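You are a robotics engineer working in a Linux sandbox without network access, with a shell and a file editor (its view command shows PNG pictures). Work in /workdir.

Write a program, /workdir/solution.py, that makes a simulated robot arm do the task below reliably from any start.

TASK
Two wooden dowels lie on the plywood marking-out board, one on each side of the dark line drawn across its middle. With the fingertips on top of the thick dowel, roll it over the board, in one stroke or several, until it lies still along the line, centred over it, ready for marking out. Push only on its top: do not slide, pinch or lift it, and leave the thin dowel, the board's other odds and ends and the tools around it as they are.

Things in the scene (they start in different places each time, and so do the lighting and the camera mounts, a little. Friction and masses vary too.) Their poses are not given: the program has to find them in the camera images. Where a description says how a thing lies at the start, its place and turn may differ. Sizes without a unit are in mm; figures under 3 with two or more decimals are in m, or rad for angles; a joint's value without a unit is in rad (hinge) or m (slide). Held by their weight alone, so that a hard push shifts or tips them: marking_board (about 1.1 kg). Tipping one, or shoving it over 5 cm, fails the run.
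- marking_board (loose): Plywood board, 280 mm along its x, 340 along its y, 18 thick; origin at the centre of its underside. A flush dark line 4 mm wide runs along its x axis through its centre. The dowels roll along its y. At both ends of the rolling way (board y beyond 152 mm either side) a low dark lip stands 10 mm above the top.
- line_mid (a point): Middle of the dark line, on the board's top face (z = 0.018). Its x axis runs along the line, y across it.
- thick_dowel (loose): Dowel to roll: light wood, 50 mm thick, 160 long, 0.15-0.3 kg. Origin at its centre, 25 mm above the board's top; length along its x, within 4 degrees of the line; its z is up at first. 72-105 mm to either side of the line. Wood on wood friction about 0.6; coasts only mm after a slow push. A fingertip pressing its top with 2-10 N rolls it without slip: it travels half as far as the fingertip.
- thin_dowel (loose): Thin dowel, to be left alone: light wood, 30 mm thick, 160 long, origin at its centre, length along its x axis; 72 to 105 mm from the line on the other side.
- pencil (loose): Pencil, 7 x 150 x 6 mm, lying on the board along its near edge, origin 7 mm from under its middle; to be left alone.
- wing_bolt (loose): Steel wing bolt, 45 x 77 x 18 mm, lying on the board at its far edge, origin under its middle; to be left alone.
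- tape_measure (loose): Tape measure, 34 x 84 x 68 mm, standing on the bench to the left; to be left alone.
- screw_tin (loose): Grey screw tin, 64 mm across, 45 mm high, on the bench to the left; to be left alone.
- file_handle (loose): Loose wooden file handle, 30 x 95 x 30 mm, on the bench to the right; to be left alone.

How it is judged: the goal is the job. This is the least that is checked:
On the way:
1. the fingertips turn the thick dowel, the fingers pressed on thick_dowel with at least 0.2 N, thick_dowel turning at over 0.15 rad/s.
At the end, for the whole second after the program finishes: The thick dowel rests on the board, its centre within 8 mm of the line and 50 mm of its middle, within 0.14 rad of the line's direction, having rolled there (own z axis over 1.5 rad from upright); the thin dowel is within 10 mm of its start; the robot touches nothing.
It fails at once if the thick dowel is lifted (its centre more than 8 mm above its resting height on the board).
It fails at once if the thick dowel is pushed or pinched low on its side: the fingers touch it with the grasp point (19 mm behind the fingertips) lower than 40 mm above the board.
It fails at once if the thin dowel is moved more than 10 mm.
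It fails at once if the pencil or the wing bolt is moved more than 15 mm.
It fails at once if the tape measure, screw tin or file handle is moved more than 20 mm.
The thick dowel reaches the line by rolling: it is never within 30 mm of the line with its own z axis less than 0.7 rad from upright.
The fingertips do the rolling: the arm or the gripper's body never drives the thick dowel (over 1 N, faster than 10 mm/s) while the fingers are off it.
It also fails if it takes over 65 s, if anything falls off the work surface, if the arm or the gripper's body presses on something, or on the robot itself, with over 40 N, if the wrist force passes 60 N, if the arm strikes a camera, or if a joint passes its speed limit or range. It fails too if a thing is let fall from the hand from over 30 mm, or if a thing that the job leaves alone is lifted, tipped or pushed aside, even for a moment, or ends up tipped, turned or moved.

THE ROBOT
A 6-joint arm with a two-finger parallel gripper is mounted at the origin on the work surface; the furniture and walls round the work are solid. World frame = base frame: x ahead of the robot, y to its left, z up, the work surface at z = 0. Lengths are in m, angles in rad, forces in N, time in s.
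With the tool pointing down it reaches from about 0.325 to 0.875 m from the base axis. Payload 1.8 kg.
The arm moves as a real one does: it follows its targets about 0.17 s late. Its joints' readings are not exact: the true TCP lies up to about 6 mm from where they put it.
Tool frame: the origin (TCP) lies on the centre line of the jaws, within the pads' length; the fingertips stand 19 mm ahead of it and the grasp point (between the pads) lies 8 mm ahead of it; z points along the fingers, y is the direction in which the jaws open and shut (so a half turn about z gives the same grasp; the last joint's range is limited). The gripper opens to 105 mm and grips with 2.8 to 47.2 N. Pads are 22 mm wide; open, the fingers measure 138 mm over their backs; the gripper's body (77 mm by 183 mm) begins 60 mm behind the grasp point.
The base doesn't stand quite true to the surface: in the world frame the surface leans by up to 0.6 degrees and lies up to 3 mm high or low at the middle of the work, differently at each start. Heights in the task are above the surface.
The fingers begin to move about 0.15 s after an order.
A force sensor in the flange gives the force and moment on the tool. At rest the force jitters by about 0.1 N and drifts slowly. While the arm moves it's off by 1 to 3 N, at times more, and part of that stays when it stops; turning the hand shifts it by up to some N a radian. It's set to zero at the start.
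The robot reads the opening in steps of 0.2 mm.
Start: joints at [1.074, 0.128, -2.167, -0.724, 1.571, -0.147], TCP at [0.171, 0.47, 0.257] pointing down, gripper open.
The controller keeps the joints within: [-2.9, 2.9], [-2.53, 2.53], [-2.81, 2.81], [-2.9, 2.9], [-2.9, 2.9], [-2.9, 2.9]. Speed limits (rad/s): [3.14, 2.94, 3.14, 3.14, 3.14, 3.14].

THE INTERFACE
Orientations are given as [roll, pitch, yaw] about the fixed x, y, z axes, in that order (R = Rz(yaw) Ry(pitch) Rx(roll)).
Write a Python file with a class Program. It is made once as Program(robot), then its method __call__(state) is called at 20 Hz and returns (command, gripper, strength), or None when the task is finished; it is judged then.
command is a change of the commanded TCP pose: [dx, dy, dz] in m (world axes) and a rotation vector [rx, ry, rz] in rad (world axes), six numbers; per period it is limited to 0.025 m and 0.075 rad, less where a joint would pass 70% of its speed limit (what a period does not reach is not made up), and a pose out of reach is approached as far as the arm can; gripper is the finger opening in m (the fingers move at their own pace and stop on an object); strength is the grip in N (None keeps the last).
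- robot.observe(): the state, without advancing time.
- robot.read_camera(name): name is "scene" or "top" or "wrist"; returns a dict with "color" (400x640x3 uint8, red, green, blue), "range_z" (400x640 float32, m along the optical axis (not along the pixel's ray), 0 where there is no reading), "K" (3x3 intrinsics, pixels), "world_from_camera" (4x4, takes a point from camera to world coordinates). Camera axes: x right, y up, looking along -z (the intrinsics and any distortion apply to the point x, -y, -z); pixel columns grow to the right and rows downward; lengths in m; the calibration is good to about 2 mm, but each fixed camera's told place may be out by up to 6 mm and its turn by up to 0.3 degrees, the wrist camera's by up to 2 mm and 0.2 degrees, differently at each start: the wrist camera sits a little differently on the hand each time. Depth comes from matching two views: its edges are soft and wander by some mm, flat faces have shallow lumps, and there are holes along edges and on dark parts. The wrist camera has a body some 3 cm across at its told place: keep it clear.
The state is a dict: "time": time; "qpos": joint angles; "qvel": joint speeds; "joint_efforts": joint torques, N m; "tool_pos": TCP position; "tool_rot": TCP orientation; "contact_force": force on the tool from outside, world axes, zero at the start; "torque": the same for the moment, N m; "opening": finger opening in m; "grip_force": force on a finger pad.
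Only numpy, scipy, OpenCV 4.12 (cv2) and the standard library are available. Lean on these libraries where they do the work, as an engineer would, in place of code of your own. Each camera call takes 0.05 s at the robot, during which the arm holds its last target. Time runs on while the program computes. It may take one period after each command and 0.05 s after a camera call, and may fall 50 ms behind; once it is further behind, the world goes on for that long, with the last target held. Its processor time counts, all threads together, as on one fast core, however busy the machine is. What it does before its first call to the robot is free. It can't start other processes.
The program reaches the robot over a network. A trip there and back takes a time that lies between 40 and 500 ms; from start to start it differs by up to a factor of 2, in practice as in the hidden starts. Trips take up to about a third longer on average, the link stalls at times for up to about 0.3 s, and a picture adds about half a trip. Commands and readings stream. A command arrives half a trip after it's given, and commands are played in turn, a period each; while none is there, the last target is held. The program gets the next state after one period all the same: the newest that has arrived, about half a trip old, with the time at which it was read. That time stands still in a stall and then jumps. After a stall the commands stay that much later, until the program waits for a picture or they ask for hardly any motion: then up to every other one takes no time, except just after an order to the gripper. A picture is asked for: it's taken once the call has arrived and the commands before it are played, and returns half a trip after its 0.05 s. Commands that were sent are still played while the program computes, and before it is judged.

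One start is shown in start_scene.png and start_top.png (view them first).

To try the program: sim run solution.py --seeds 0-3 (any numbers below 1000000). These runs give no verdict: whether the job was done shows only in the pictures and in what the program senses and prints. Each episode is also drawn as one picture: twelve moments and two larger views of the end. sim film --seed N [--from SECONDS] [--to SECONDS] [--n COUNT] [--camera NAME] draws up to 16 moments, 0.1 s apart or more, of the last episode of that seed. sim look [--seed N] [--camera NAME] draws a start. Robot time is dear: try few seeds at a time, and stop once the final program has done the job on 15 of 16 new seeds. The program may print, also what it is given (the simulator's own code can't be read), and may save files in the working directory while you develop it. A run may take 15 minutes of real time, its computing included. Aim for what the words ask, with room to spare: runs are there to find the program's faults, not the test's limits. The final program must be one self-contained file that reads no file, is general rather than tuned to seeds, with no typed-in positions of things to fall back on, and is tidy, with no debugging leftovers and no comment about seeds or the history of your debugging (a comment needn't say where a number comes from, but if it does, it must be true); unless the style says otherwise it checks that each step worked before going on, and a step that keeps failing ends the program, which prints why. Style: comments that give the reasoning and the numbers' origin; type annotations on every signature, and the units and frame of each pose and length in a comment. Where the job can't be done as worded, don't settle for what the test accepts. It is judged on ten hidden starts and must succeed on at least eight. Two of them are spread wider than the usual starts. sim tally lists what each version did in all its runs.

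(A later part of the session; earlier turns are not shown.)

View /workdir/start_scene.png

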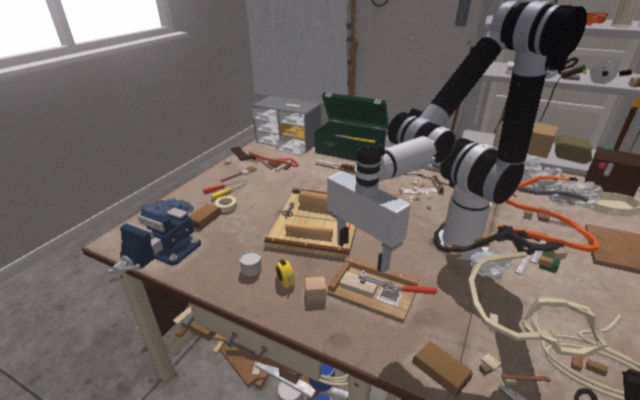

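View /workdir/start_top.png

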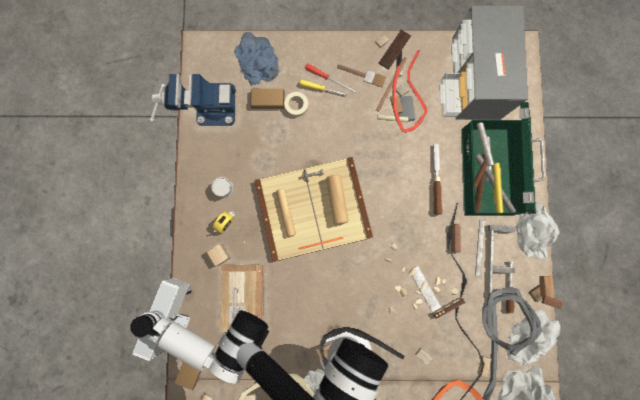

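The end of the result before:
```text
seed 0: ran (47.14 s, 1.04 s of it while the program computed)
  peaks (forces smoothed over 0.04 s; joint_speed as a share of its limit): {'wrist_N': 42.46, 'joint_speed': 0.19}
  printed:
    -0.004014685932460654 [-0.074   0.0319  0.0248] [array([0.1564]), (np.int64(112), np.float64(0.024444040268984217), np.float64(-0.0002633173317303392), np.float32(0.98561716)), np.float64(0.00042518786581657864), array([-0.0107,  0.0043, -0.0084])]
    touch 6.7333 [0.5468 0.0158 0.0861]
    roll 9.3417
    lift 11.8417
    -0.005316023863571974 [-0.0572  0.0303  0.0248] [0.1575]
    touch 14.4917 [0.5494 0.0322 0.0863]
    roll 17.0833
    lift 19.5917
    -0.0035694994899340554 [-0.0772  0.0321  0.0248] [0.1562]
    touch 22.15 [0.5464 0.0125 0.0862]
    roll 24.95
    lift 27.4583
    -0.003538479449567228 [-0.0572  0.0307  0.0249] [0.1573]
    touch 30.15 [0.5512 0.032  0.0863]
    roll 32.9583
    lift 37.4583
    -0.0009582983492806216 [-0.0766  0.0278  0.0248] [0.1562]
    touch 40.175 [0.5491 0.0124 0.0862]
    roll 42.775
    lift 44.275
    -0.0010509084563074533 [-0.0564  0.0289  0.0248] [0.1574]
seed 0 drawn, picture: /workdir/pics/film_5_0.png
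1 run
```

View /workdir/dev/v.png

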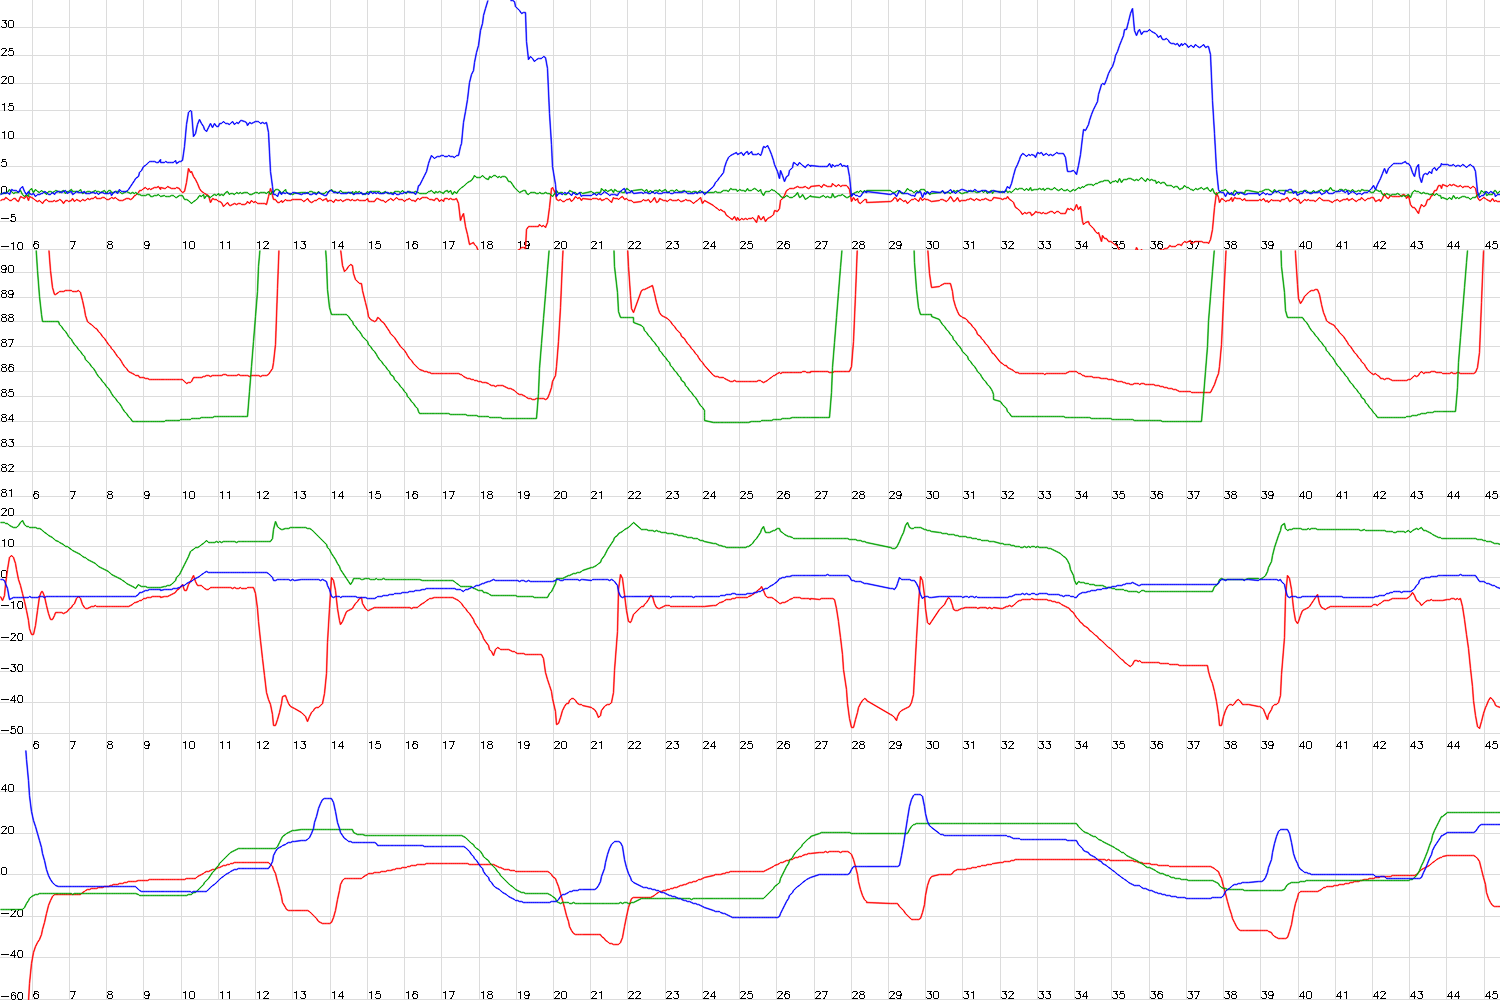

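```bash
cd /workdir; cat > solution.py <<'E'
"""Roll the thick dowel onto the marking board's line with the fingertips.

The top camera finds the board and the dowel roughly; the wrist camera then measures the
dowel against the line.  The shut fingers land on the dowel's crest and roll it under their
flat ends, about 22 mm a stroke, and the dowel is measured again after every stroke.

Lengths are in m, angles in rad, forces in N, times in s.  Frames:
  world  the robot's base frame
  board  origin on the line near its middle, x along the line, y across it, z out of the top face
  lane   origin on the dowel's crest at mid length, x along the dowel, y the way it rolls, z as board
  tool   origin at the TCP, z along the fingers, y the way the jaws open
A pose is a 4x4 matrix that takes points from the named frame into the world.
"""
from collections import deque
from dataclasses import dataclass
from typing import Any, Generator, Optional

import cv2
import numpy as np
from scipy import ndimage
from scipy.optimize import least_squares
from scipy.spatial.transform import Rotation
from scipy.stats import siegelslopes

Array = np.ndarray
Picture = dict[str, Array]
Steps = Generator[Array, None, None]  # yields one six-number command per period

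# From the task description.
PERIOD = 0.05
BOARD_HALF = np.array([0.140, 0.170])  # m, along board x and y
BOARD_THICKNESS = 0.018  # m
RADIUS = 0.025  # m, thick dowel
LENGTH = 0.160  # m, thick dowel
MAX_SKEW = 0.14  # rad, between dowel and line
TIME_LIMIT = 65.0

# Arm geometry in m, fitted to logged joint angles and TCP positions.
SHOULDER_HEIGHT = 0.2770
UPPER_ARM = 0.3937
FOREARM = 0.3212
WRIST_OFFSET = 0.0731  # from the arm's plane sideways to the axis of joint 5

# The point that rides on the dowel, m in the tool frame.  The fingertips are 19 mm ahead of the
# TCP and, shut, span about 28 mm in the wrist picture.  When the hand leans during a stroke
# (see stroke_twist) the finger nearer the base is the lower one, so the point lies on that one.
TIP = np.array([0.0, -0.012, 0.019])
FINGER_GAP = 0.002  # m, shut without squeezing the pads together

STROKE = 0.022  # m of dowel travel: the crest crosses the flat end of a 22 mm pad once
OVERRUN = 0.013  # m from pad centre to crest at most; 2 mm past the edge drops only 0.08 mm
CENTRED = 0.002  # m from the line that counts as done, half the line's width
SURVEY_HEIGHT = 0.13  # m, tip over the board: both the line and the dowel are in view
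HOVER = 0.009  # m, tip over the crest between strokes
GLIDE = 1.5  # m forward per m down on the way onto the dowel
CREEP = 0.0018  # m/s down near contact: a 0.35 s reaction time adds 0.6 mm, some 6 N
ROLL_SPEED = 0.025  # m/s of the fingertips
ROLL_ACCELERATION = 0.05  # m/s^2
TOUCH_FORCE = 1.5  # N, well over the sensor's noise at creeping speed
PRESS_FORCE = 6.0  # N, the middle of the 2-10 N that roll without slip
ABORT_FORCE = 30.0  # N, half the wrist's limit
PRESS_GAIN = 0.00015  # m/s per N: about 0.5 / (10 N/mm contact x 0.35 s reaction time)
STROKE_TIME = 9.0  # s to be left before a stroke is begun


class StepFailed(Exception):
    """A step did not work; the message says why."""


@dataclass
class Dowel:
    """The thick dowel in the board frame."""

    x: float  # m, centre along the line
    y: float  # m, centre across the line
    skew: float = 0.0  # rad, its axis against the line


def make_pose(position: Any = (0, 0, 0), rpy: Any = (0, 0, 0)) -> Array:
    """4x4 pose from a position (m) and roll, pitch, yaw (rad), both in the parent frame."""
    pose = np.eye(4)
    pose[:3, :3] = Rotation.from_euler("xyz", rpy).as_matrix()
    pose[:3, 3] = position
    return pose


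def to_world(pose: Array, points: Array) -> Array:
    """Points (m) from the pose's frame into the world."""
    return points @ pose[:3, :3].T + pose[:3, 3]


def to_local(pose: Array, points: Array) -> Array:
    """World points (m) into the pose's frame."""
    return (points - pose[:3, 3]) @ pose[:3, :3]


def point_cloud(picture: Picture) -> Array:
    """World points (m) of all pixels that have a depth reading."""
    rows, cols = np.nonzero(picture["range_z"])
    depth = picture["range_z"][rows, cols]
    k = picture["K"]
    rays = np.c_[(cols - k[0, 2]) / k[0, 0], (k[1, 2] - rows) / k[1, 1], -np.ones(len(rows))]
    return to_world(picture["world_from_camera"], rays * depth[:, None])


def on_board(points: Array) -> Array:
    """Those board-frame points (m) that lie over the board, clear of its edges and lips."""
    return points[(np.abs(points[:, :2]) < BOARD_HALF - [0.012, 0.025]).all(axis=1)]


def find_board(points: Array) -> Array:
    """Rough board pose from top-camera world points (m): a raised rectangle with bare bench round it."""
    cell, corner, shape = 0.005, np.array([0.15, -0.55]), (170, 220)  # world grid over the arm's reach
    index = np.floor((points[:, :2] - corner) / cell).astype(int)
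    inside = ((index >= 0) & (index < shape)).all(axis=1)
    height = np.full(shape, np.nan)
    height[tuple(index[inside].T)] = points[inside, 2]
    nearest = ndimage.distance_transform_edt(np.isnan(height), return_distances=False, return_indices=True)
    height = height[tuple(nearest)]
    bench = np.median(height[np.abs(height) < BOARD_THICKNESS])
    raised = np.clip((height - bench) / BOARD_THICKNESS, 0, 1).astype(np.float32)

    offsets = np.moveaxis(np.mgrid[-52:53, -52:53], 0, -1) * cell  # spans the rectangle at any turn
    matches = []
    for yaw in np.radians(np.arange(-90, 90, 3)):
        beyond = (np.abs(offsets @ make_pose(rpy=(0, 0, yaw))[:2, :2]) - BOARD_HALF).max(axis=-1)
        face, rim = beyond < 0, (beyond >= 0) & (beyond < 0.025)
        score = cv2.filter2D(raised, -1, (face / face.sum() - rim / rim.sum()).astype(np.float32))
        matches.append((score.max(), yaw, np.unravel_index(score.argmax(), shape)))
    best, yaw, centre = max(matches)
    if best < 0.4:  # 1 is a perfect match; soft depth edges leave about 0.7
        raise StepFailed("the top camera shows no board")
    board = make_pose([*(corner + (np.array(centre) + 0.5) * cell), 0], (0, 0, yaw))
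    board[2, 3] = np.median(on_board(to_local(board, points))[:, 2])
    return board


def crest_points(points: Array, board: Array) -> Array:
    """Board-frame points (m) of the thick dowel: over the 30 mm dowel's top, under the hovering fingers."""
    local = to_local(board, points)
    local = local[(np.abs(local[:, :2]) < BOARD_HALF).all(axis=1)]
    return local[(local[:, 2] > 0.037) & (local[:, 2] < 2 * RADIUS + 0.005)]


def level_board(points: Array, board: Array) -> Array:
    """The board pose laid onto the top face seen in the world points (m)."""
    face = on_board(to_local(board, points[::10]))
    if len(face) < 1000:
        raise StepFailed("the wrist camera shows too little of the board")
    terms = np.c_[face[:, :2], np.ones(len(face))]
    plane = np.array([0, 0, np.median(face[:, 2])])
    for tolerance in (0.005, 0.003, 0.002):  # sheds whatever lies on the board
        near = np.abs(terms @ plane - face[:, 2]) < tolerance
        plane = np.linalg.lstsq(terms[near], face[near, 2], rcond=None)[0]
    return board @ make_pose((0, 0, plane[2]), (plane[1], -plane[0], 0))


def align_to_line(picture: Picture, board: Array) -> Optional[Array]:
    """The board pose moved onto the dark line, or None if too little of the line is in view."""
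    # Resample the top face within 35 mm of the expected line, 0.5 mm a row.
    x, y = np.meshgrid(np.arange(-0.13, 0.13, 0.002), np.arange(-0.035, 0.035, 0.0005))
    seen = to_local(picture["world_from_camera"], to_world(board, np.stack([x, y, 0 * x], axis=-1)))
    depth, k = -seen[..., 2], picture["K"]
    cols = (k[0, 2] + k[0, 0] * seen[..., 0] / depth).astype(np.float32)
    rows = (k[1, 2] - k[1, 1] * seen[..., 1] / depth).astype(np.float32)
    red = cv2.remap(picture["color"][..., 0].astype(np.float32), cols, rows, cv2.INTER_LINEAR)
    reading = cv2.remap(picture["range_z"], cols, rows, cv2.INTER_NEAREST)
    # The line is darker than the wood 5 mm to both sides, which a shadow's edge is not;
    # the logarithm makes that contrast independent of the lighting.
    shade = ndimage.uniform_filter1d(np.log(red + 5), 7, axis=0)
    contrast = np.minimum(shade[:-20], shade[20:]) - shade[10:-10]
    contrast[((reading > 0) & (np.abs(reading - depth) > 0.004))[10:-10]] = 0  # hidden by something
    dark = contrast.max(axis=0) > 0.25
    along, across = x[0, dark], y[10 + contrast.argmax(axis=0)[dark], 0]
    if len(along) < 60:  # about half the line
        return None
    slope, offset = siegelslopes(across, along)
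    near = np.abs(across - slope * along - offset) < 0.0015
    if near.sum() < 60:
        return None
    slope, offset = np.polyfit(along[near], across[near], 1)
    return board @ make_pose((0, offset, 0), (0, 0, np.arctan(slope)))


def fit_dowel(points: Array, board: Array) -> Dowel:
    """Fit a cylinder of the known radius, resting on the board, to wrist-camera world points (m)."""
    top = crest_points(points, board)
    if len(top) < 1500:
        raise StepFailed("the wrist camera shows no thick dowel")
    top = top[np.abs(top[:, 1] - np.median(top[:, 1])) < 0.035]
    first, last = np.percentile(top[:, 0], [1, 99])
    middle = (first + last) / 2
    body = top[np.abs(top[:, 0] - middle) < LENGTH / 2 - 0.008][::3]  # the ends' depth is soft

    def off_surface(axis: Array) -> Array:
        """Distances (m) from the cylinder whose axis has this board y, slope and height."""
        return np.hypot(body[:, 1] - axis[0] - axis[1] * (body[:, 0] - middle), body[:, 2] - axis[2]) - RADIUS

    fit = least_squares(off_surface, [np.median(body[:, 1]), 0, RADIUS], loss="soft_l1", f_scale=0.0005)
    if abs(last - first - LENGTH) > 0.025 or abs(fit.x[2] - RADIUS) > 0.004 or np.median(np.abs(fit.fun)) > 0.002:
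        raise StepFailed("what the wrist camera shows does not fit the thick dowel")
    return Dowel(middle, fit.x[0], np.arctan(fit.x[1]))


def jacobian(q: Array, tool: Array, point: Array) -> Array:
    """6x6 map from joint turns (rad) to the world twist (m, rad) of a world point (m) on the hand."""
    up = np.array([0.0, 0.0, 1.0])
    out = np.array([np.cos(q[0]), np.sin(q[0]), 0.0])
    side = np.cross(up, out)
    upper, fore, link = (np.sin(a) * out + np.cos(a) * up for a in np.cumsum([q[1], -q[2], q[3]]))
    shoulder = SHOULDER_HEIGHT * up
    elbow = shoulder + UPPER_ARM * upper
    wrist = elbow + FOREARM * fore
    axes = np.array([up, side, -side, side, link, tool[:3, 2]])
    pivots = np.array([shoulder, shoulder, elbow, wrist, wrist + WRIST_OFFSET * side, tool[:3, 3]])
    return np.c_[np.cross(axes, point - pivots), axes].T


def shoulder_twist(jac: Array, rise: float) -> Array:
    """World twist (m, rad) that raises the tip by `rise` m with the shoulder joint alone."""
    return jac[:, 1] * rise / jac[2, 1]


def stroke_twist(jac: Array, way: Array, forward: float, rise: float) -> Array:
    """World twist (m, rad) moving the tip `forward` m along the world direction `way` and `rise` m up.

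    The shoulder's friction is some 15 N m either way.  Asked to turn back up, it sticks while the
    other joints go on, and the fingers press with 30-40 N.  So it only ever turns down here: any
    upward turn is traded for a lean of the hand about `way`, which leaves the tip's path as it is.
    """
    twist = np.r_[forward * way, 0, 0, 0] + shoulder_twist(jac, rise)
    lean = np.r_[0, 0, 0, way]
    shoulder_turn = np.linalg.inv(jac)[1]
    return twist - lean * min(shoulder_turn @ twist, 0.0) / (shoulder_turn @ lean)


def hand_pose(frame: Array, tip: Any) -> Array:
    """Tool pose with TIP at `tip` (m in `frame`), fingers along its -z and the jaws along its x."""
    return frame @ make_pose(tip, (np.pi, 0, np.pi / 2)) @ make_pose(-TIP)


class Program:
    """Runs the job as one generator that yields a command every period."""

    def __init__(self, robot: Any) -> None:
        self.robot = robot
        self.state: dict[str, Any] = {}
        self.times: deque[float] = deque(maxlen=3)  # s, stamps of the latest states
        self.target = np.eye(4)  # commanded tool pose
        self.board = np.eye(4)  # board pose
        self.dowel = Dowel(0.0, 0.0)
        self.tare = np.zeros(3)  # N, world: the force reading with nothing touched
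        self.touch_height: Optional[float] = None  # m, lane: commanded tip height at the last touch
        self.steps = self.run()

    def __call__(self, state: dict[str, Any]) -> Optional[tuple[Array, float, None]]:
        self.state = state
        self.times.append(state["time"])
        command = next(self.steps, None)
        return None if command is None else (command, FINGER_GAP, None)

    # ---- sensing

    def measured_tool(self) -> Array:
        """Tool pose as the joints report it."""
        return make_pose(self.state["tool_pos"], self.state["tool_rot"])

    def stalled(self) -> bool:
        """Whether the link has brought no new state for two periods."""
        return self.times[-1] == self.times[0]

    def pressure(self) -> float:
        """Upward force (N) on the fingers; raises if the whole force is far too large."""
        force = self.state["contact_force"] - self.tare
        if np.linalg.norm(force) > ABORT_FORCE:
            raise StepFailed(f"the fingers met {np.linalg.norm(force):.0f} N")
        return force[2]

    def locate(self) -> None:
        """Find the board and the thick dowel to about a centimetre with the top camera."""
        points = point_cloud(self.robot.read_camera("top"))
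        self.board = find_board(points)
        top = crest_points(points, self.board)
        if len(top) < 100:
            raise StepFailed("the top camera shows no thick dowel on the board")
        self.dowel = Dowel(*np.median(top[:, :2], axis=0))

    def measure(self, need_line: bool) -> None:
        """Update board and dowel from the wrist camera; a line hidden by the dowel stays where it was."""
        picture = self.robot.read_camera("wrist")
        points = point_cloud(picture)
        level = level_board(points, self.board)
        aligned = align_to_line(picture, level)
        if aligned is None and need_line:
            raise StepFailed("the wrist camera shows no line on the board")
        board = level if aligned is None else aligned
        self.dowel, self.board = fit_dowel(points, board), board

    def look(self, sense: Any, *args: Any) -> Steps:
        """Call a sensing method, with up to two more pictures if it fails."""
        for tries_left in (2, 1, 0):
            try:
                return sense(*args)
            except StepFailed:
                if not tries_left:
                    raise
            yield from self.hold(0.2)

    # ---- moving

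    def command(self, pose: Array) -> Array:
        """The command (m, rad, world axes) that makes `pose` the commanded tool pose."""
        turn = Rotation.from_matrix(pose[:3, :3] @ self.target[:3, :3].T).as_rotvec()
        change = np.r_[pose[:3, 3] - self.target[:3, 3], turn]
        self.target = pose
        return change

    def nudge(self, twist: Array) -> Array:
        """The command for a small world twist (m, rad) about the commanded tip."""
        pose = np.eye(4)
        pose[:3, :3] = Rotation.from_rotvec(twist[3:]).as_matrix() @ self.target[:3, :3]
        pose[:3, 3] = to_world(self.target, TIP) + twist[:3] - pose[:3, :3] @ TIP
        return self.command(pose)

    def tip_jacobian(self) -> Array:
        """The Jacobian of the tip at the reported joint angles."""
        tool = self.measured_tool()
        return jacobian(self.state["qpos"], tool, to_world(tool, TIP))

    def hold(self, seconds: float) -> Steps:
        for _ in range(round(seconds / PERIOD)):
            yield np.zeros(6)

    def move(self, goal: Array, speed: float) -> Steps:
        """Ease the commanded tool along a straight line to the pose `goal` at a mean `speed` m/s."""
        start = self.target
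        shift = goal[:3, 3] - start[:3, 3]
        turn = Rotation.from_matrix(goal[:3, :3] @ start[:3, :3].T).as_rotvec()
        seconds = max(np.linalg.norm(shift) / speed, np.linalg.norm(turn) / 0.4, 0.2)
        for phase in np.linspace(0, np.pi, int(seconds / PERIOD) + 1)[1:]:
            share = (1 - np.cos(phase)) / 2
            pose = make_pose(start[:3, 3] + share * shift)
            pose[:3, :3] = Rotation.from_rotvec(share * turn).as_matrix() @ start[:3, :3]
            yield self.command(pose)

    def settle(self) -> Steps:
        """Wait until the arm has reached its target and stands still."""
        for _ in range(round(3.0 / PERIOD)):
            yield np.zeros(6)
            gap = np.linalg.norm(self.state["tool_pos"] - self.target[:3, 3])
            if gap < 0.004 and np.abs(self.state["qvel"]).max() < 0.02:  # friction leaves 1-2 mm
                return
        raise StepFailed("the arm did not reach its target")

    # ---- the job

    def plan_stroke(self) -> tuple[Array, float]:
        """Lane pose and signed dowel travel (m along lane y) of the next of equal strokes to the line."""
        lane = self.board @ make_pose((self.dowel.x, self.dowel.y, 2 * RADIUS), (0, 0, self.dowel.skew))
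        remaining = -self.dowel.y / np.cos(self.dowel.skew)
        return lane, remaining / max(np.ceil(abs(remaining) / STROKE), 1)

    def hover(self) -> Steps:
        """Go to where the next stroke's glide begins."""
        lane, travel = self.plan_stroke()
        start = -travel / 2 - np.sign(travel) * GLIDE * HOVER  # m, lane y
        yield from self.move(hand_pose(lane, (0, start, HOVER)), 0.07)

    def land(self, lane: Array, travel: float) -> Steps:
        """Glide down onto the crest until it is felt, half the travel (m) behind the pads' centre.

        Coming in on a slope has every joint already turning the way it will in the stroke.
        """
        sign = np.sign(travel)
        # The camera places the crest to about 2 mm; once it has been felt, its height is known better.
        expected, doubt = (0.0, 0.003) if self.touch_height is None else (self.touch_height, 0.002)
        free: deque[Array] = deque([self.state["contact_force"]], maxlen=6)
        while True:
            _, y, z = to_local(lane, to_world(self.target, TIP))
            above = z - expected
            if above > doubt - 0.0005:  # still in the air, so this is the sensor's offset
                self.tare = np.mean(free, axis=0)
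                self.pressure()
                free.append(self.state["contact_force"])
            elif self.pressure() > TOUCH_FORCE:
                self.touch_height = z
                return
            if above < -0.006:
                raise StepFailed("the fingers found no dowel under them")
            if self.stalled():
                yield np.zeros(6)
                continue
            drop = PERIOD * np.clip(4 * (above - doubt), CREEP, 0.012)
            behind = -abs(travel) / 2 - GLIDE * (above - drop) - sign * y
            forward = np.clip(behind, 0, 2 * GLIDE * drop)
            yield self.nudge(stroke_twist(self.tip_jacobian(), sign * lane[:3, 1], forward, -drop))

    def roll(self, lane: Array, travel: float) -> Steps:
        """Roll the dowel by `travel` m along lane y, holding the pressure near PRESS_FORCE."""
        sign = np.sign(travel)
        landed = sign * to_local(lane, to_world(self.measured_tool(), TIP))[1]
        end = landed + 2 * min(abs(travel), OVERRUN - landed)  # the tip goes twice as far as the dowel
        speed = GLIDE * CREEP
        for _ in range(round(5.0 / PERIOD)):
            _, y, z = to_local(lane, to_world(self.target, TIP))
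            left = end - sign * y
            if left < 0.0001:
                break
            pressure = self.pressure()
            if z < self.touch_height - 0.005:
                raise StepFailed("the fingers lost the dowel")
            if self.stalled():
                yield np.zeros(6)
                continue
            # Slow down while the pressure is off, so that the height correction can catch up.
            wanted = ROLL_SPEED * np.interp(pressure, [1, 3, 10, 16], [0.2, 1, 1, 0.2])
            speed = min(speed + ROLL_ACCELERATION * PERIOD, wanted, np.sqrt(2 * ROLL_ACCELERATION * left))
            rise = PERIOD * PRESS_GAIN * np.clip(pressure - PRESS_FORCE, -6, 6)
            forward = min(speed * PERIOD, left)
            yield self.nudge(stroke_twist(self.tip_jacobian(), sign * lane[:3, 1], forward, rise))
        yield from self.hold(0.2)  # the arm's lag: let go of a dowel that has stopped

    def lift(self) -> Steps:
        """Lift off with the shoulder alone; in a straight lift the wrist starts first and presses down."""
        start = to_world(self.target, TIP)[2]
        for _ in range(8):
            yield self.nudge(shoulder_twist(self.tip_jacobian(), (HOVER + 0.002) / 8))
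        for _ in range(round(2.0 / PERIOD)):
            if to_world(self.measured_tool(), TIP)[2] > start + HOVER / 2:
                return
            yield np.zeros(6)
        raise StepFailed("the fingers did not lift off the dowel")

    def survey(self) -> Steps:
        """Measure from higher up, where the line and the dowel are both in full view."""
        # 25 mm back from midway between them puts both above the fingers in the picture.
        yield from self.move(hand_pose(self.board, (self.dowel.x, self.dowel.y / 2 - 0.025, SURVEY_HEIGHT)), 0.22)
        yield from self.settle()
        yield from self.look(self.measure, True)

    def work(self) -> Steps:
        """Stroke and measure until the dowel lies on the line."""
        yield from self.look(self.locate)
        yield from self.survey()
        failures = 0
        yield from self.hover()
        yield from self.settle()
        yield from self.look(self.measure, False)
        while abs(self.dowel.y) > CENTRED:
            if self.state["time"] > TIME_LIMIT - STROKE_TIME:
                raise StepFailed(f"out of time with the dowel {1000 * abs(self.dowel.y):.1f} mm from the line")
            lane, travel = self.plan_stroke()
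            before, trouble = self.dowel.y, None
            yield from self.hover()
            try:
                yield from self.land(lane, travel)
                yield from self.roll(lane, travel)
            except StepFailed as error:
                trouble = str(error)
            yield from self.lift()
            self.dowel.y += travel  # expected, to place the hand for the picture and the next stroke
            yield from self.hover()
            yield from self.settle()
            yield from self.look(self.measure, False)
            rolled = self.dowel.y - before
            print(f"stroke: {1000 * rolled:+.1f} of {1000 * travel:+.1f} mm, {trouble or 'no trouble'}")
            failures = 0 if rolled / travel > 0.3 else failures + 1
            if failures == 3:
                raise StepFailed(f"three strokes in a row failed: {trouble or 'the dowel did not follow'}")
        if abs(self.dowel.skew) > MAX_SKEW:
            raise StepFailed(f"the dowel is on the line but {self.dowel.skew:+.2f} rad askew")
        print(f"done: centre {1000 * self.dowel.y:+.1f} mm from the line, skew {self.dowel.skew:+.3f} rad")

    def run(self) -> Steps:
        """Do the job or say why not, then draw the hand back."""
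        self.target = self.measured_tool()
        try:
            yield from self.work()
        except StepFailed as error:
            print(f"stopped: {error}")
        yield from self.move(make_pose((0, 0, 0.05)) @ self.target, 0.1)
E
cat > dev/hook.py <<'E'

import pickle
_P=Program
class Program(_P):
    def __init__(s,r):
        s.log=[];s.pics=[];s.marks=[];s.ph=''
        class Rb:
            def read_camera(_,n):
                c=r.read_camera(n);s.pics.append(c);return c
        super().__init__(Rb())
    def __call__(s,st):
        o=super().__call__(st)
        s.log.append((st,s.target[:3,3].copy(),s.target.copy(),s.ph,s.tare.copy()))
        if o is None:
            pickle.dump(dict(log=s.log,pics=s.pics),open('/workdir/dev/exp_%d.pkl'%int(s.pics[0]['world_from_camera'][0,3]*1e5),'wb'))
            print('log',int(s.pics[0]['world_from_camera'][0,3]*1e5))
        return o
    def measure(s,n):
        super().measure(n);d=s.dowel
        print('  t %.1f x %.1f y %.1f skew %.3f'%(s.state['time'],d.x*1e3,d.y*1e3,d.skew),('board %s yaw %.0f'%(s.board[:3,3].round(3),np.degrees(np.arctan2(s.board[1,0],s.board[0,0]))) if n else ''))
    def roll(s,lane,travel):
        i=len(s.log);s.ph='roll';p=lane[:3,3].copy();p[2]=0
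        try: yield from super().roll(lane,travel)
        finally:
            s.ph=''
            F=np.array([l[0]['contact_force']-s.tare for l in s.log[i:]])
            print('  rho %.2f r %.2f touch %.1f Fz p10 %.1f med %.1f max %.1f Fxy %.1f lean %.3f dur %.1f'%(np.sign(travel)*lane[:3,1]@p/np.linalg.norm(p),np.linalg.norm(p),s.touch_height*1e3,np.percentile(F[:,2],10),np.median(F[:,2]),F[:,2].max(),np.hypot(F[:,0],F[:,1]).max(),s.target[:3,2]@lane[:3,0],len(F)/20))
E
cat > dev/go.sh <<'E'
cd /workdir; cat solution.py dev/hook.py $2 > dev/dbg.py; sim run dev/dbg.py --seeds $1
E
sh dev/go.sh 3-4
```

```text
seed 3: ran (39.79 s, 0.83 s of it while the program computed)
  peaks (forces smoothed over 0.04 s; joint_speed as a share of its limit): {'wrist_N': 10.57, 'joint_speed': 0.35}
  printed:
      t 3.8 x 0.9 y -100.8 skew -0.048 board [0.482 0.049 0.014] yaw 3
      t 5.5 x 1.5 y -100.8 skew -0.048 
      rho -0.10 r 0.49 touch -1.9 Fz p10 4.0 med 4.5 max 5.8 Fxy 2.7 lean -0.018 dur 2.1
      t 13.0 x 2.6 y -80.4 skew -0.047 
    stroke: +20.4 of +20.2 mm, no trouble
      rho -0.06 r 0.49 touch -2.2 Fz p10 3.9 med 5.2 max 5.9 Fxy 2.4 lean -0.021 dur 2.1
      t 19.3 x 3.7 y -59.7 skew -0.047 
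    stroke: +20.7 of +20.1 mm, no trouble
      rho -0.02 r 0.49 touch -2.3 Fz p10 3.4 med 5.3 max 10.4 Fxy 4.1 lean -0.023 dur 2.1
      t 25.5 x 4.5 y -39.4 skew -0.046 
    stroke: +20.3 of +19.9 mm, no trouble
      rho 0.02 r 0.49 touch -2.2 Fz p10 3.4 med 6.6 max 8.9 Fxy 3.2 lean -0.022 dur 2.1
      t 31.7 x 6.4 y -22.6 skew -0.003 
    stroke: +16.7 of +19.7 mm, no trouble
      rho 0.06 r 0.49 touch -2.3 Fz p10 3.8 med 5.3 max 6.6 Fxy 2.6 lean -0.024 dur 1.4
    stopped: what the wrist camera shows does not fit the thick dowel
    log 33134
seed 4: ran (31.27 s, 0.23 s of it while the program computed)
  peaks (forces smoothed over 0.04 s; joint_speed as a share of its limit): {'wrist_N': 7.84, 'joint_speed': 0.27}
  printed:
      t 3.4 x 9.2 y -86.5 skew -0.043 board [0.583 0.071 0.016] yaw -12
      t 5.2 x 9.2 y -86.6 skew -0.045 
      rho 0.22 r 0.58 touch -0.3 Fz p10 4.5 med 5.4 max 7.1 Fxy 2.9 lean -0.017 dur 2.3
      t 12.0 x 10.3 y -64.1 skew -0.045 
    stroke: +22.4 of +21.7 mm, no trouble
      rho 0.26 r 0.58 touch -0.2 Fz p10 3.9 med 5.6 max 7.3 Fxy 3.0 lean -0.016 dur 2.2
      t 17.9 x 11.5 y -42.1 skew -0.046 
    stroke: +22.1 of +21.4 mm, no trouble
      rho 0.29 r 0.59 touch -0.1 Fz p10 3.1 med 5.5 max 6.7 Fxy 3.4 lean -0.016 dur 2.2
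      t 23.9 x 12.5 y -20.6 skew -0.047 
    stroke: +21.4 of +21.1 mm, no trouble
      rho 0.33 r 0.59 touch -0.2 Fz p10 3.7 med 5.5 max 6.9 Fxy 3.0 lean -0.016 dur 2.2
      t 29.4 x 13.7 y 0.6 skew -0.045 
    stroke: +21.3 of +20.6 mm, no trouble
    done: centre +0.6 mm from the line, skew -0.045 rad
    log 35448
seed 3 drawn, picture: /workdir/pics/film_7_3.png
seed 4 drawn, picture: /workdir/pics/film_7_4.png
2 run
```

View /workdir/pics/film_7_3.png

```bash
cd /workdir; cat > dev/pics.py <<'E'
import pickle,sys,numpy as np,cv2
d=pickle.load(open('dev/exp_%s.pkl'%sys.argv[1],'rb'))
ims=[c['color'][...,::-1] for c in d['pics'][int(sys.argv[2]):]][:6]
while len(ims)%2: ims.append(ims[0]*0)
cv2.imwrite('dev/v.png',np.vstack([np.hstack(ims[i:i+2]) for i in range(0,len(ims),2)]))
E
python3 dev/pics.py 33134 2
```

View /workdir/dev/v.png

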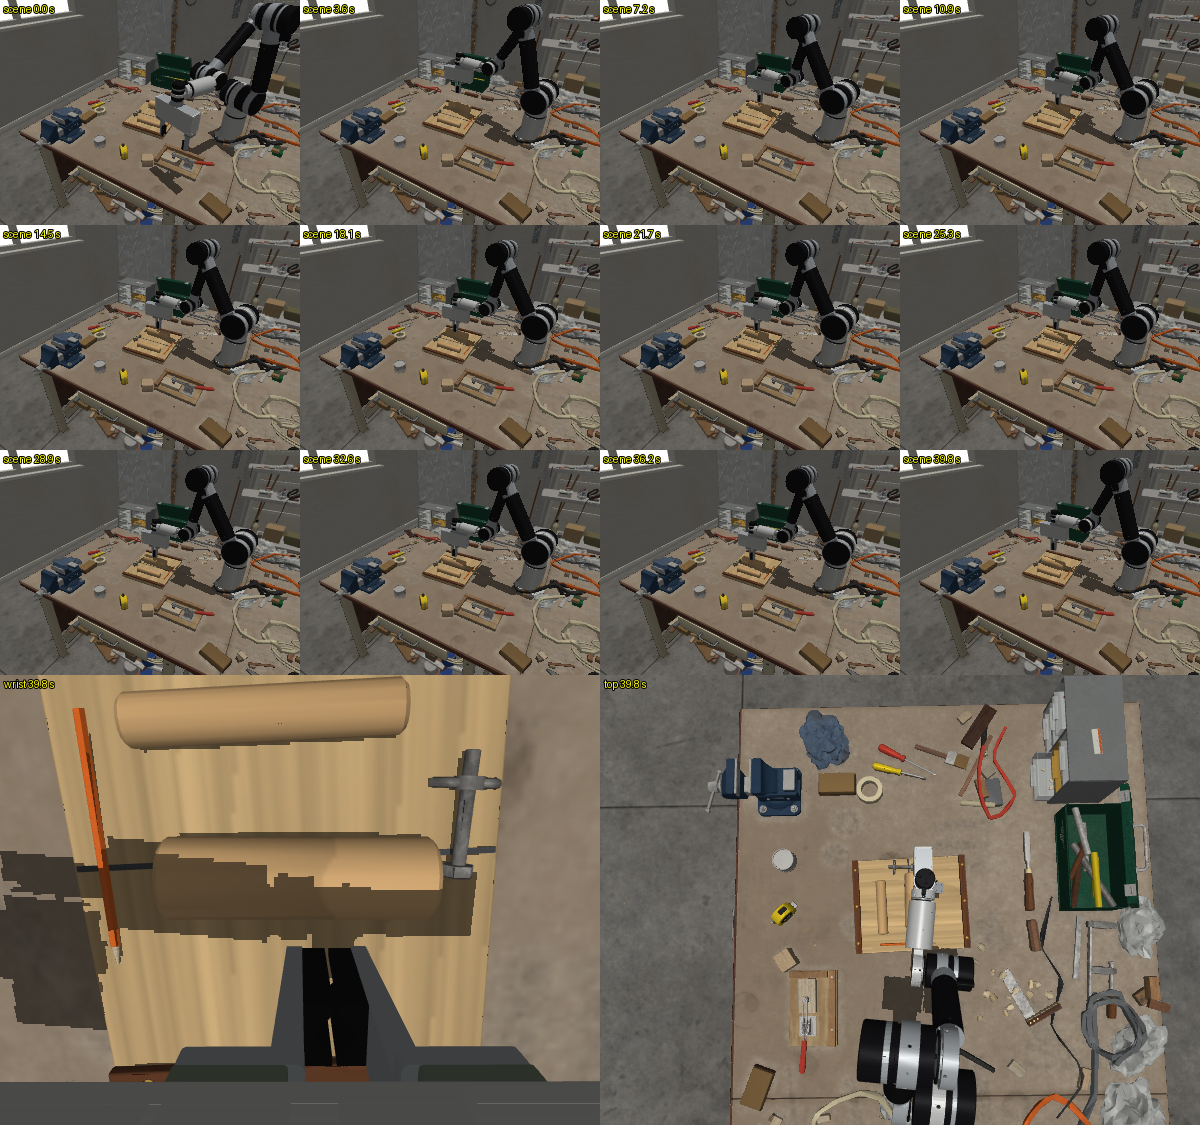

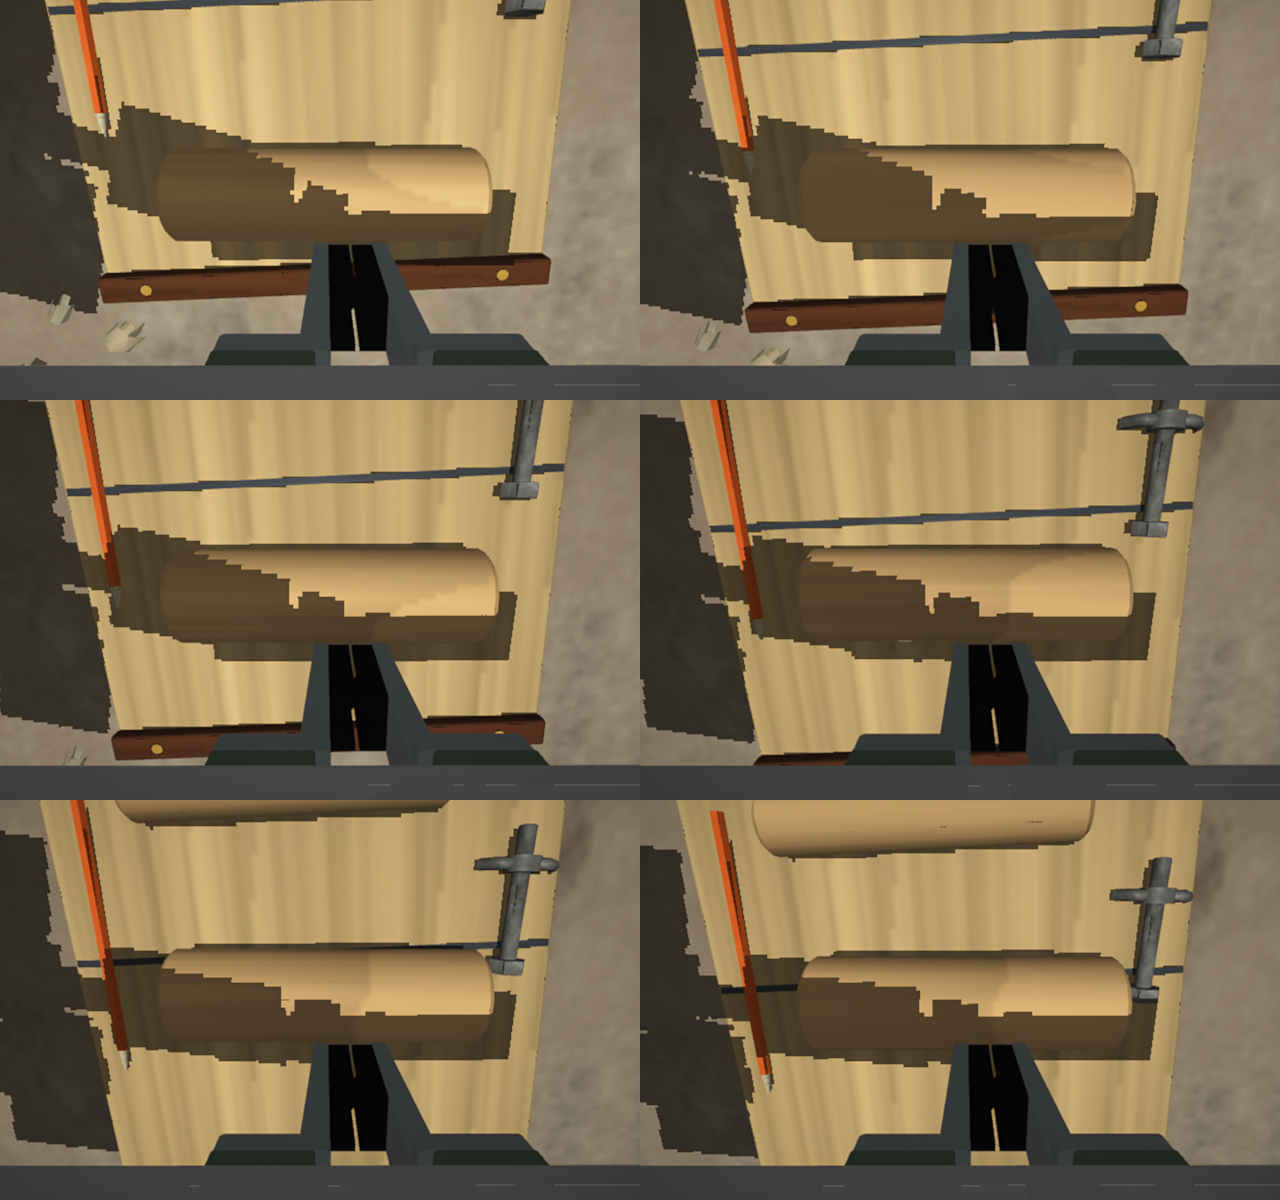

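```bash
cd /workdir; cat > dev/off.py <<'E'
import pickle,sys,numpy as np
sys.path.insert(0,'.')
from solution import *
np.set_printoptions(precision=1,suppress=True)
for n in sys.argv[1:]:
    d=pickle.load(open('dev/exp_%s.pkl'%n,'rb'))
    B=find_board(point_cloud(d['pics'][0]))
    c=d['pics'][1];P=point_cloud(c);B=align_to_line(c,level_board(P,B))
    for c in d['pics'][1:]:
        P=point_cloud(c);L=level_board(P,B);A=align_to_line(c,L)
        D=np.linalg.inv(B)@L
        s='lvl z %.2f tilt %s'%(D[2,3]*1e3,D[:2,2]*1e3)
        if A is not None: D=np.linalg.inv(B)@A; s+=' line dy %.2f dyaw %.4f'%(D[1,3]*1e3,D[1,0])
        try: w=fit_dowel(P,L);s+=' | x %.1f y %.1f sk %.3f'%(w.x*1e3,w.y*1e3,w.skew)
        except StepFailed as e:
            t=crest_points(P,L);s+=' FAIL %d %s'%(len(t),np.percentile(t,[1,50,99],axis=0).ravel()*1e3)
        q=to_local(L,P);o=q[(q[:,2]>.004)&(q[:,2]<.02)&(abs(q[:,1])<.06)&(abs(q[:,0])<.14)&(abs(q[:,0]-w.x)>.086)]
        if (o[:,0]>0).sum()>50 and (o[:,0]<0).sum()>50:s+=' obst %.0f %.0f'%(np.percentile(o[o[:,0]<0,0],98)*1e3,np.percentile(o[o[:,0]>0,0],2)*1e3)
        print(s)
E
python3 dev/off.py 33134 35448
```

```text
lvl z 0.00 tilt [ 0. -0.] line dy -0.03 dyaw -0.0001 | x 0.9 y -100.8 sk -0.048 obst -117 94
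lvl z 0.11 tilt [-0.3 -0.7] | x 1.5 y -100.8 sk -0.048 obst -118 99
lvl z 0.07 tilt [-0.1 -0.4] line dy 0.13 dyaw -0.0002 | x 2.6 y -80.3 sk -0.048 obst -117 99
lvl z 0.04 tilt [-0.1 -0.3] line dy 0.09 dyaw -0.0004 | x 3.7 y -59.6 sk -0.048 obst -90 98
lvl z 0.02 tilt [0.2 0.3] line dy 0.02 dyaw -0.0006 | x 4.5 y -39.3 sk -0.046 obst -91 93
lvl z -0.00 tilt [0.3 0.2] line dy 3.70 dyaw -0.0444 | x 5.6 y -19.2 sk -0.047 obst -87 94
lvl z 9.62 tilt [-23.9 -10.8] line dy 15.92 dyaw -0.0476 FAIL 15131 [-69.2 -20.7  37.1  -2.6  -6.5  39.2  81.    9.1  51.2] obst -81 93
lvl z 9.19 tilt [-31.1  -2.6] line dy 16.09 dyaw -0.0494 FAIL 15697 [-68.7 -21.2  37.1  -4.9  -6.4  39.4  81.   10.   49.7] obst -81 93
lvl z 11.04 tilt [-10.9 -11.4] line dy 16.27 dyaw -0.0477 FAIL 11526 [-69.5 -22.1  37.   -0.9  -7.   38.2  80.7   5.5  52.8]
lvl z -0.00 tilt [0. 0.] line dy 0.00 dyaw -0.0002 | x 9.2 y -86.5 sk -0.043 obst -109 98
lvl z 0.06 tilt [-0.6 -0.6] line dy -0.01 dyaw -0.0003 | x 9.2 y -86.6 sk -0.045 obst -108 97
lvl z 0.01 tilt [-0.1 -0.4] line dy -0.00 dyaw -0.0002 | x 10.3 y -64.1 sk -0.046 obst -83 98
lvl z -0.02 tilt [-0.2 -0.3] line dy 0.00 dyaw -0.0001 | x 11.5 y -42.1 sk -0.047 obst -83 99
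lvl z -0.06 tilt [-0.1 -0.1] | x 12.5 y -20.6 sk -0.046 obst -80 105
lvl z -0.11 tilt [0.2 0.6] | x 13.7 y 0.7 sk -0.046 obst -78 105
```

```bash
cd /workdir; python3 - <<'E'
s=open('solution.py').read()
def rep(a,b):
    global s
    assert s.count(a)==1,a
    s=s.replace(a,b)
rep('''    face = on_board(to_local(board, points[::10]))
''','''    face = on_board(to_local(board, points[::10]))
    face = face[face[:, 2] < RADIUS]  # leaves out the hand and most of the dowels
''')
rep('''def align_to_line(picture: Picture, board: Array) -> Optional[Array]:
    """The board pose moved onto the dark line, or None if too little of the line is in view."""''','''def align_to_line(picture: Picture, board: Array) -> Array:
    """The levelled board pose moved onto the dark line in a wrist picture."""''')
rep('''    if len(along) < 60:  # about half the line
        return None
''','''    enough = x.shape[1] // 2  # the pencil and the wing bolt may lie across the line's ends
    if len(along) < enough:
        raise StepFailed("the wrist camera shows no line on the board")
''')
rep('''    if near.sum() < 60:
        return None
''','''    if near.sum() < enough:
        raise StepFailed("the dark marks on the board make no straight line")
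''')
a=s.index('    def measure(self');b=s.index('    def look(self')
s=s[:a]+'''    def measure_board(self) -> None:
        """Fix the board frame with the wrist camera, once: later on the dowel hides the line."""
        picture = self.robot.read_camera("wrist")
        points = point_cloud(picture)
        board = align_to_line(picture, level_board(points, self.board))
        self.dowel, self.board = fit_dowel(points, board), board

    def measure_dowel(self) -> None:
        """Measure the thick dowel in the board frame with the wrist camera."""
        self.dowel = fit_dowel(point_cloud(self.robot.read_camera("wrist")), self.board)

'''+s[b:]
rep('sense: Any, *args: Any','sense: Callable[[], None]');rep('sense(*args)','sense()')
rep('import Any, Gen','import Any, Callable, Gen')
rep('self.look(self.measure, True)','self.look(self.measure_board)')
rep('''        failures = 0
        yield from self.hover()
        yield from self.settle()
        yield from self.look(self.measure, False)
''','''        failures = 0
''')
rep('self.look(self.measure, False)','self.look(self.measure_dowel)')
rep('''            yield from self.hover()
            try:
''','''            yield from self.hover()
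            yield from self.settle()
            try:
''')
open('solution.py','w').write(s)
h=open('dev/hook.py').read()
a=h.index('    def measure(');b=h.index('    def roll(')
h=h[:a]+'''    def pr(s):
        d=s.dowel;return '  t %.1f x %.1f y %.1f skew %.3f'%(s.state['time'],d.x*1e3,d.y*1e3,d.skew)
    def measure_board(s):
        super().measure_board();print(s.pr(),'board %s yaw %.0f'%(s.board[:3,3].round(3),np.degrees(np.arctan2(s.board[1,0],s.board[0,0]))))
    def measure_dowel(s):
        super().measure_dowel();print(s.pr())
'''+h[b:]
h=h.replace("dict(log=s.log,","dict(B=s.board,log=s.log,")
open('dev/hook.py','w').write(h)
E
for i in 10 11 12 13 14 15 16 17 18 19 20 21; do sim look --seed $i --camera top; done > dev/looks.txt; cat dev/looks.txt | head -3
python3 - <<'E'
import cv2,numpy as np
f=[l.split()[-1] for l in open('/workdir/dev/looks.txt')]
ims=[cv2.imread(x) for x in f];print(ims[0].shape)
ims=[cv2.resize(i[110:310,220:420],None,fx=2,fy=2,interpolation=cv2.INTER_CUBIC) for i in ims]
cv2.imwrite('/workdir/dev/v.png',np.vstack([np.hstack(ims[i:i+4]) for i in (0,4,8)]))
E
```

View /workdir/dev/v.png

View /workdir/pics/film_7_4.png

```text
picture: /workdir/pics/look_2.png
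picture: /workdir/pics/look_3.png
picture: /workdir/pics/look_4.png
(400, 640, 3)
```

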